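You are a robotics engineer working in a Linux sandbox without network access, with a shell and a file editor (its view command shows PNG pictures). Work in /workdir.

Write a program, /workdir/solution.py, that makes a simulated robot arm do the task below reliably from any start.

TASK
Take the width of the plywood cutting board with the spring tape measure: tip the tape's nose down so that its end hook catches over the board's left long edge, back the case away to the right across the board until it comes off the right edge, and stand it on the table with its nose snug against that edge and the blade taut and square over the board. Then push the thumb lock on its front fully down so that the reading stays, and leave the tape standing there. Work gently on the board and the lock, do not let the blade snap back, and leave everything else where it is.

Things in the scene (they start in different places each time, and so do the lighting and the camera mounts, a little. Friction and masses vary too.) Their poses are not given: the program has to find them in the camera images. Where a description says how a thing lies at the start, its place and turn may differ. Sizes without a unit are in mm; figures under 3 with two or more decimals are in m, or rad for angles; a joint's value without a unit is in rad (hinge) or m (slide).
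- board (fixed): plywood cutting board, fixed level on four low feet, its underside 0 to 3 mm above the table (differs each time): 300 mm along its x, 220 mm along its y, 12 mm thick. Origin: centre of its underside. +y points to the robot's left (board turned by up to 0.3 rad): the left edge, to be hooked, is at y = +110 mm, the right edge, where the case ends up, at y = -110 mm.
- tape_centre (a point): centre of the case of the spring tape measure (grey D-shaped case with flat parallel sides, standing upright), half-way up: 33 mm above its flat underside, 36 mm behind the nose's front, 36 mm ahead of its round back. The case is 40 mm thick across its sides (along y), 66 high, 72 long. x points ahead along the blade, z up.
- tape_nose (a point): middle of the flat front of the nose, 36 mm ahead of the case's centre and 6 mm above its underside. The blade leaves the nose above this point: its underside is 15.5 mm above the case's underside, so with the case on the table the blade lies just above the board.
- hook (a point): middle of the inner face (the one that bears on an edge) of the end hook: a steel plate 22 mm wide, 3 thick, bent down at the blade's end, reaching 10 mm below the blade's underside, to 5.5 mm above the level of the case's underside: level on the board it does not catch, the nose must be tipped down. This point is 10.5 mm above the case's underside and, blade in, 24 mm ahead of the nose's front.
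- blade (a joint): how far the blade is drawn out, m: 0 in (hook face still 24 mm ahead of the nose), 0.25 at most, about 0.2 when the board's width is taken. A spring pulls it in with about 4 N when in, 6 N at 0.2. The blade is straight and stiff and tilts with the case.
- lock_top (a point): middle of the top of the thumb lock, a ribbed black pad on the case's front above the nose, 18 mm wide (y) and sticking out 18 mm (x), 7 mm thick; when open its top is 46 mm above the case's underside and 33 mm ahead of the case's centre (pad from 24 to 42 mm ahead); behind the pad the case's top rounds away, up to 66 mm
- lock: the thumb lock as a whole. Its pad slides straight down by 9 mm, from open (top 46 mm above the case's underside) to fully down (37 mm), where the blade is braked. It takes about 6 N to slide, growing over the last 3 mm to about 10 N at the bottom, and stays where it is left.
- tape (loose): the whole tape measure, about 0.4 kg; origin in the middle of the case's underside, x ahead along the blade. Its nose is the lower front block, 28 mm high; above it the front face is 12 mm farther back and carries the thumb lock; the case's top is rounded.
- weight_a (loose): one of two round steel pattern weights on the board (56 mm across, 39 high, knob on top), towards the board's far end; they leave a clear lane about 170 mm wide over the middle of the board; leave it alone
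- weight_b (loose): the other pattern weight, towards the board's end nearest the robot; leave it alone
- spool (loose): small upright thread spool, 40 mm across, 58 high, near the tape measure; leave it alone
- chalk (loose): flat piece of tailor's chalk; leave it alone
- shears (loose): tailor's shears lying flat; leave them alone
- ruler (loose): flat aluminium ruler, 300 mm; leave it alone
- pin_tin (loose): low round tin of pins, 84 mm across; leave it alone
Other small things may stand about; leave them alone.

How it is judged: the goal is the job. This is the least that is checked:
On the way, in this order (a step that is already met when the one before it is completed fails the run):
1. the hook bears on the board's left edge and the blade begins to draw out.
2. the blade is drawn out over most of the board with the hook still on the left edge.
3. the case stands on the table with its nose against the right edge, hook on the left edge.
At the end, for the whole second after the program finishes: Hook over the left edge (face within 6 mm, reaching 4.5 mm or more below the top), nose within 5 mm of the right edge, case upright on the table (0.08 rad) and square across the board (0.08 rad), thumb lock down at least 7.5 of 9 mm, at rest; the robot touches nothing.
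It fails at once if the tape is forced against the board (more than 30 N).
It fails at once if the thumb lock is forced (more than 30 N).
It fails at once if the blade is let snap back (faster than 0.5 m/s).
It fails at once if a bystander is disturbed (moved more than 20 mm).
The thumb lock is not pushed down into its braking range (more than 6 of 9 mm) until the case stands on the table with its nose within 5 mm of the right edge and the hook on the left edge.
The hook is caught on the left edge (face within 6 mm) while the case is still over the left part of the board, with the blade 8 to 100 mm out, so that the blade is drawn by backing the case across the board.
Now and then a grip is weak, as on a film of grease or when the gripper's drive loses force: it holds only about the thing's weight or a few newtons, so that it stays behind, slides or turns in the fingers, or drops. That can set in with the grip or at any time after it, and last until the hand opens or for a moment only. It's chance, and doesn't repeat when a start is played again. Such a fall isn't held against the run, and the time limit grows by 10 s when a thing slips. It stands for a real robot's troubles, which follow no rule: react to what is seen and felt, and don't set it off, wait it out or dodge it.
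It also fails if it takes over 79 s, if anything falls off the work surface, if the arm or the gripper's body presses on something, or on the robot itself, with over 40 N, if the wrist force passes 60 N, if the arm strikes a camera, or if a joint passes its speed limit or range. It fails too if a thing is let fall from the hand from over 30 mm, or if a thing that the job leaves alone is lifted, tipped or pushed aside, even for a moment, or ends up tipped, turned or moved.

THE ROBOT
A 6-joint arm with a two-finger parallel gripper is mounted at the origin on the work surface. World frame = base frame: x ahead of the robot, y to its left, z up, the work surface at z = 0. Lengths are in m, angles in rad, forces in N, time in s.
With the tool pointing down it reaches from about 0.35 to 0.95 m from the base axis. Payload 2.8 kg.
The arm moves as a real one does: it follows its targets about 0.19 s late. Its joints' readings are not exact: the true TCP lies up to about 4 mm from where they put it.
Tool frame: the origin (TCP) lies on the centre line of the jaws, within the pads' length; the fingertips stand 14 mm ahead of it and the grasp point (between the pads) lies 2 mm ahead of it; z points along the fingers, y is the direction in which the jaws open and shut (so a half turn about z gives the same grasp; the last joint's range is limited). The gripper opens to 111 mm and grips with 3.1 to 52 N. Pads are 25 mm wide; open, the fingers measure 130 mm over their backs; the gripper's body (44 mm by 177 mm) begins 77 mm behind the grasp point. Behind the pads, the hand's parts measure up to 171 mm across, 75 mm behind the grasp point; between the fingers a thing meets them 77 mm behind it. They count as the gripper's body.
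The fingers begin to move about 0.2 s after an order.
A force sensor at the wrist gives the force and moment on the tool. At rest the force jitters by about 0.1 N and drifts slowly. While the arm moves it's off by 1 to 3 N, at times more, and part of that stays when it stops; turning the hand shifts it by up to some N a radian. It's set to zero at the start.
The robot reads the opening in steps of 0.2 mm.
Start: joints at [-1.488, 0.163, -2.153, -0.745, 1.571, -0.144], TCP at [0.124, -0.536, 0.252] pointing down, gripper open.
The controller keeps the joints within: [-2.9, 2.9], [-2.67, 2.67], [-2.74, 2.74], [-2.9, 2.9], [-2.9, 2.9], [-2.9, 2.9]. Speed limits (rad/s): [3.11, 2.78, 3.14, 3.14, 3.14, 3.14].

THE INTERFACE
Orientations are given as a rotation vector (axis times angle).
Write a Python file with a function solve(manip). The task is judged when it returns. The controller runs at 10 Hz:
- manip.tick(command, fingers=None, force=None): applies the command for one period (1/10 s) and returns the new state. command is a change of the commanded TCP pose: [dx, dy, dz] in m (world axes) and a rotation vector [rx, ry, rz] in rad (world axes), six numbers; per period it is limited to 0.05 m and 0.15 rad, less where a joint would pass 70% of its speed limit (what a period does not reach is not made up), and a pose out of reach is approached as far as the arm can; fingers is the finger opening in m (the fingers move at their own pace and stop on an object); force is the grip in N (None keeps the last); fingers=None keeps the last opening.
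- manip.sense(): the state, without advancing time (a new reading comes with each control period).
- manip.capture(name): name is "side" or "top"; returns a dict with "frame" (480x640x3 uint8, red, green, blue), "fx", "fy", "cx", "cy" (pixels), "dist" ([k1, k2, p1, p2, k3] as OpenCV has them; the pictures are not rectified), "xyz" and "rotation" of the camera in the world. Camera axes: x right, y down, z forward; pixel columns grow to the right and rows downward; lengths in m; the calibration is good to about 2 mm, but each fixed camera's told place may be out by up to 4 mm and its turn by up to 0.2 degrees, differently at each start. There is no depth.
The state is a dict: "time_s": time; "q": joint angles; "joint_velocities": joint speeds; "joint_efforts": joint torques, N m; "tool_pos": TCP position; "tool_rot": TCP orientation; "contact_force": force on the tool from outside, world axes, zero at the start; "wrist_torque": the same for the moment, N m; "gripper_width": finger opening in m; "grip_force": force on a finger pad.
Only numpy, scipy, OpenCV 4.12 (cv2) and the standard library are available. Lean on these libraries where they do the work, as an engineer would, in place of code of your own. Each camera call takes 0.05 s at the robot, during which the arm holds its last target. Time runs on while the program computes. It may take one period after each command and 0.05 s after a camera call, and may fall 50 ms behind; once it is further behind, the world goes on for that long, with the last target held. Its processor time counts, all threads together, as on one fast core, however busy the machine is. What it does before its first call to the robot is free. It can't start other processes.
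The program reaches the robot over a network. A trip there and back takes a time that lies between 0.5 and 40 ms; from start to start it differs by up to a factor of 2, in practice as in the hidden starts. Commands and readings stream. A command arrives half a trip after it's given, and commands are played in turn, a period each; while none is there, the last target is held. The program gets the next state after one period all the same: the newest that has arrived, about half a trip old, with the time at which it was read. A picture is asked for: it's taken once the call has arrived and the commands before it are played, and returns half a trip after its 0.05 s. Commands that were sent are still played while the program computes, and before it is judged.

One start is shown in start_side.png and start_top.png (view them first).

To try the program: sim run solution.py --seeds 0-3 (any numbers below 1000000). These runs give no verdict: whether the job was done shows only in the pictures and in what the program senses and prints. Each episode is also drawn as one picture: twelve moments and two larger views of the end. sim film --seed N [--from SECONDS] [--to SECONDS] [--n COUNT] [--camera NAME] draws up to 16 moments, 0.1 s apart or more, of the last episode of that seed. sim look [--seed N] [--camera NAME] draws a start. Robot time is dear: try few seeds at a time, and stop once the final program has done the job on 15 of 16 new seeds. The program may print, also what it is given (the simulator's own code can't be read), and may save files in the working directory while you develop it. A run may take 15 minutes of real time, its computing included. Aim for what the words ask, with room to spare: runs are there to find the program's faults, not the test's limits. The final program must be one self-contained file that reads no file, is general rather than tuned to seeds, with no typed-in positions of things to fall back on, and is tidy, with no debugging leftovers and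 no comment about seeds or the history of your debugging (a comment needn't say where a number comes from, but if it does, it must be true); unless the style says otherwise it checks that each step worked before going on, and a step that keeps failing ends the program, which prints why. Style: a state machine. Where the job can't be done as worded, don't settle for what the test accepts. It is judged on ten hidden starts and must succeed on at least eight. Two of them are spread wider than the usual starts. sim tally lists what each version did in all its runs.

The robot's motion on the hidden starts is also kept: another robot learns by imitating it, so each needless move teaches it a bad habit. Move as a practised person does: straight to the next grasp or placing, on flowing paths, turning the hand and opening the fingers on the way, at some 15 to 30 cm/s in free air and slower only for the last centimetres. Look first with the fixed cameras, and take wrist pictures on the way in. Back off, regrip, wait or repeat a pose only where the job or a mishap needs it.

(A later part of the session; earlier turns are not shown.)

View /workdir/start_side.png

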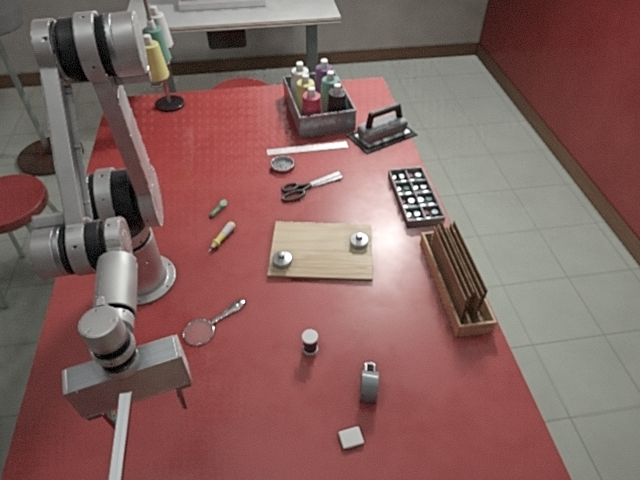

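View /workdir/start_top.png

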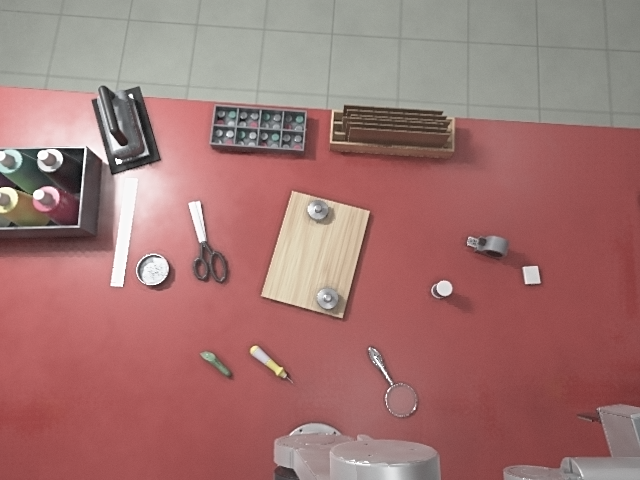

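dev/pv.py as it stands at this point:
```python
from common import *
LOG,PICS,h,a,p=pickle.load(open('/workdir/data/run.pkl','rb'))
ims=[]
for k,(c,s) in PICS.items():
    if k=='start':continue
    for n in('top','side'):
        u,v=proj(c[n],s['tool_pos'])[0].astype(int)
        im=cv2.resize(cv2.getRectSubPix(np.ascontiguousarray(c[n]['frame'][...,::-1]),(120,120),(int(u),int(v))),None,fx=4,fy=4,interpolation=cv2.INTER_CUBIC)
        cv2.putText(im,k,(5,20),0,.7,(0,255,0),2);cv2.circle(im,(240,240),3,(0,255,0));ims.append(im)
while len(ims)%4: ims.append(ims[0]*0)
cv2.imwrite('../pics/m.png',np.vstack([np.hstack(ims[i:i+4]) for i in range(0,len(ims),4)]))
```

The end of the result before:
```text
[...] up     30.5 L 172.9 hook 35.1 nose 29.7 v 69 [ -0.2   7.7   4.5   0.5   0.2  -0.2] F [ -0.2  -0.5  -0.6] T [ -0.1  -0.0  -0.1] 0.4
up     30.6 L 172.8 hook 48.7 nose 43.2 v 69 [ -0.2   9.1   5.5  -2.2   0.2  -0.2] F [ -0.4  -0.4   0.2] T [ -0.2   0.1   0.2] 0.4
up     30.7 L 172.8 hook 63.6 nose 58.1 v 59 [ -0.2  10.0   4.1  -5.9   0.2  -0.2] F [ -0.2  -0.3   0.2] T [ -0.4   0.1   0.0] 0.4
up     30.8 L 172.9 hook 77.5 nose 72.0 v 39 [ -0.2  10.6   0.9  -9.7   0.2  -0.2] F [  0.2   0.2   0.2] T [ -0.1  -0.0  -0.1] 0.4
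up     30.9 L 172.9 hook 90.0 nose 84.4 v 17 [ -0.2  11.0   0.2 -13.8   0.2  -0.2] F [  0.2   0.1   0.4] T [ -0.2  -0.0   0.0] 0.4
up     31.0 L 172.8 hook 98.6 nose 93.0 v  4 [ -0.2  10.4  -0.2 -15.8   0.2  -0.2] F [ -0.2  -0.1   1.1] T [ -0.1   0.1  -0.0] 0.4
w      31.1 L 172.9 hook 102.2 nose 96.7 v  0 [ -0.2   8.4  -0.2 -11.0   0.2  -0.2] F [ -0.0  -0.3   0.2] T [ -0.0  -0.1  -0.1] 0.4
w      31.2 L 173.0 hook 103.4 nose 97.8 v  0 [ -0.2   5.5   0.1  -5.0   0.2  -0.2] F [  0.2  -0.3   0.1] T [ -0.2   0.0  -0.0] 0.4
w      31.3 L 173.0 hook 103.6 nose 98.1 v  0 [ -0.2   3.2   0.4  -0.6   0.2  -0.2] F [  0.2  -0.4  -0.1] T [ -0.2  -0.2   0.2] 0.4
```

View /workdir/pics/film_22_0.png

```bash
cd /workdir/dev; cp ../data/run.pkl ../data/run1.pkl; python3 pv.py
```

View /workdir/pics/m.png

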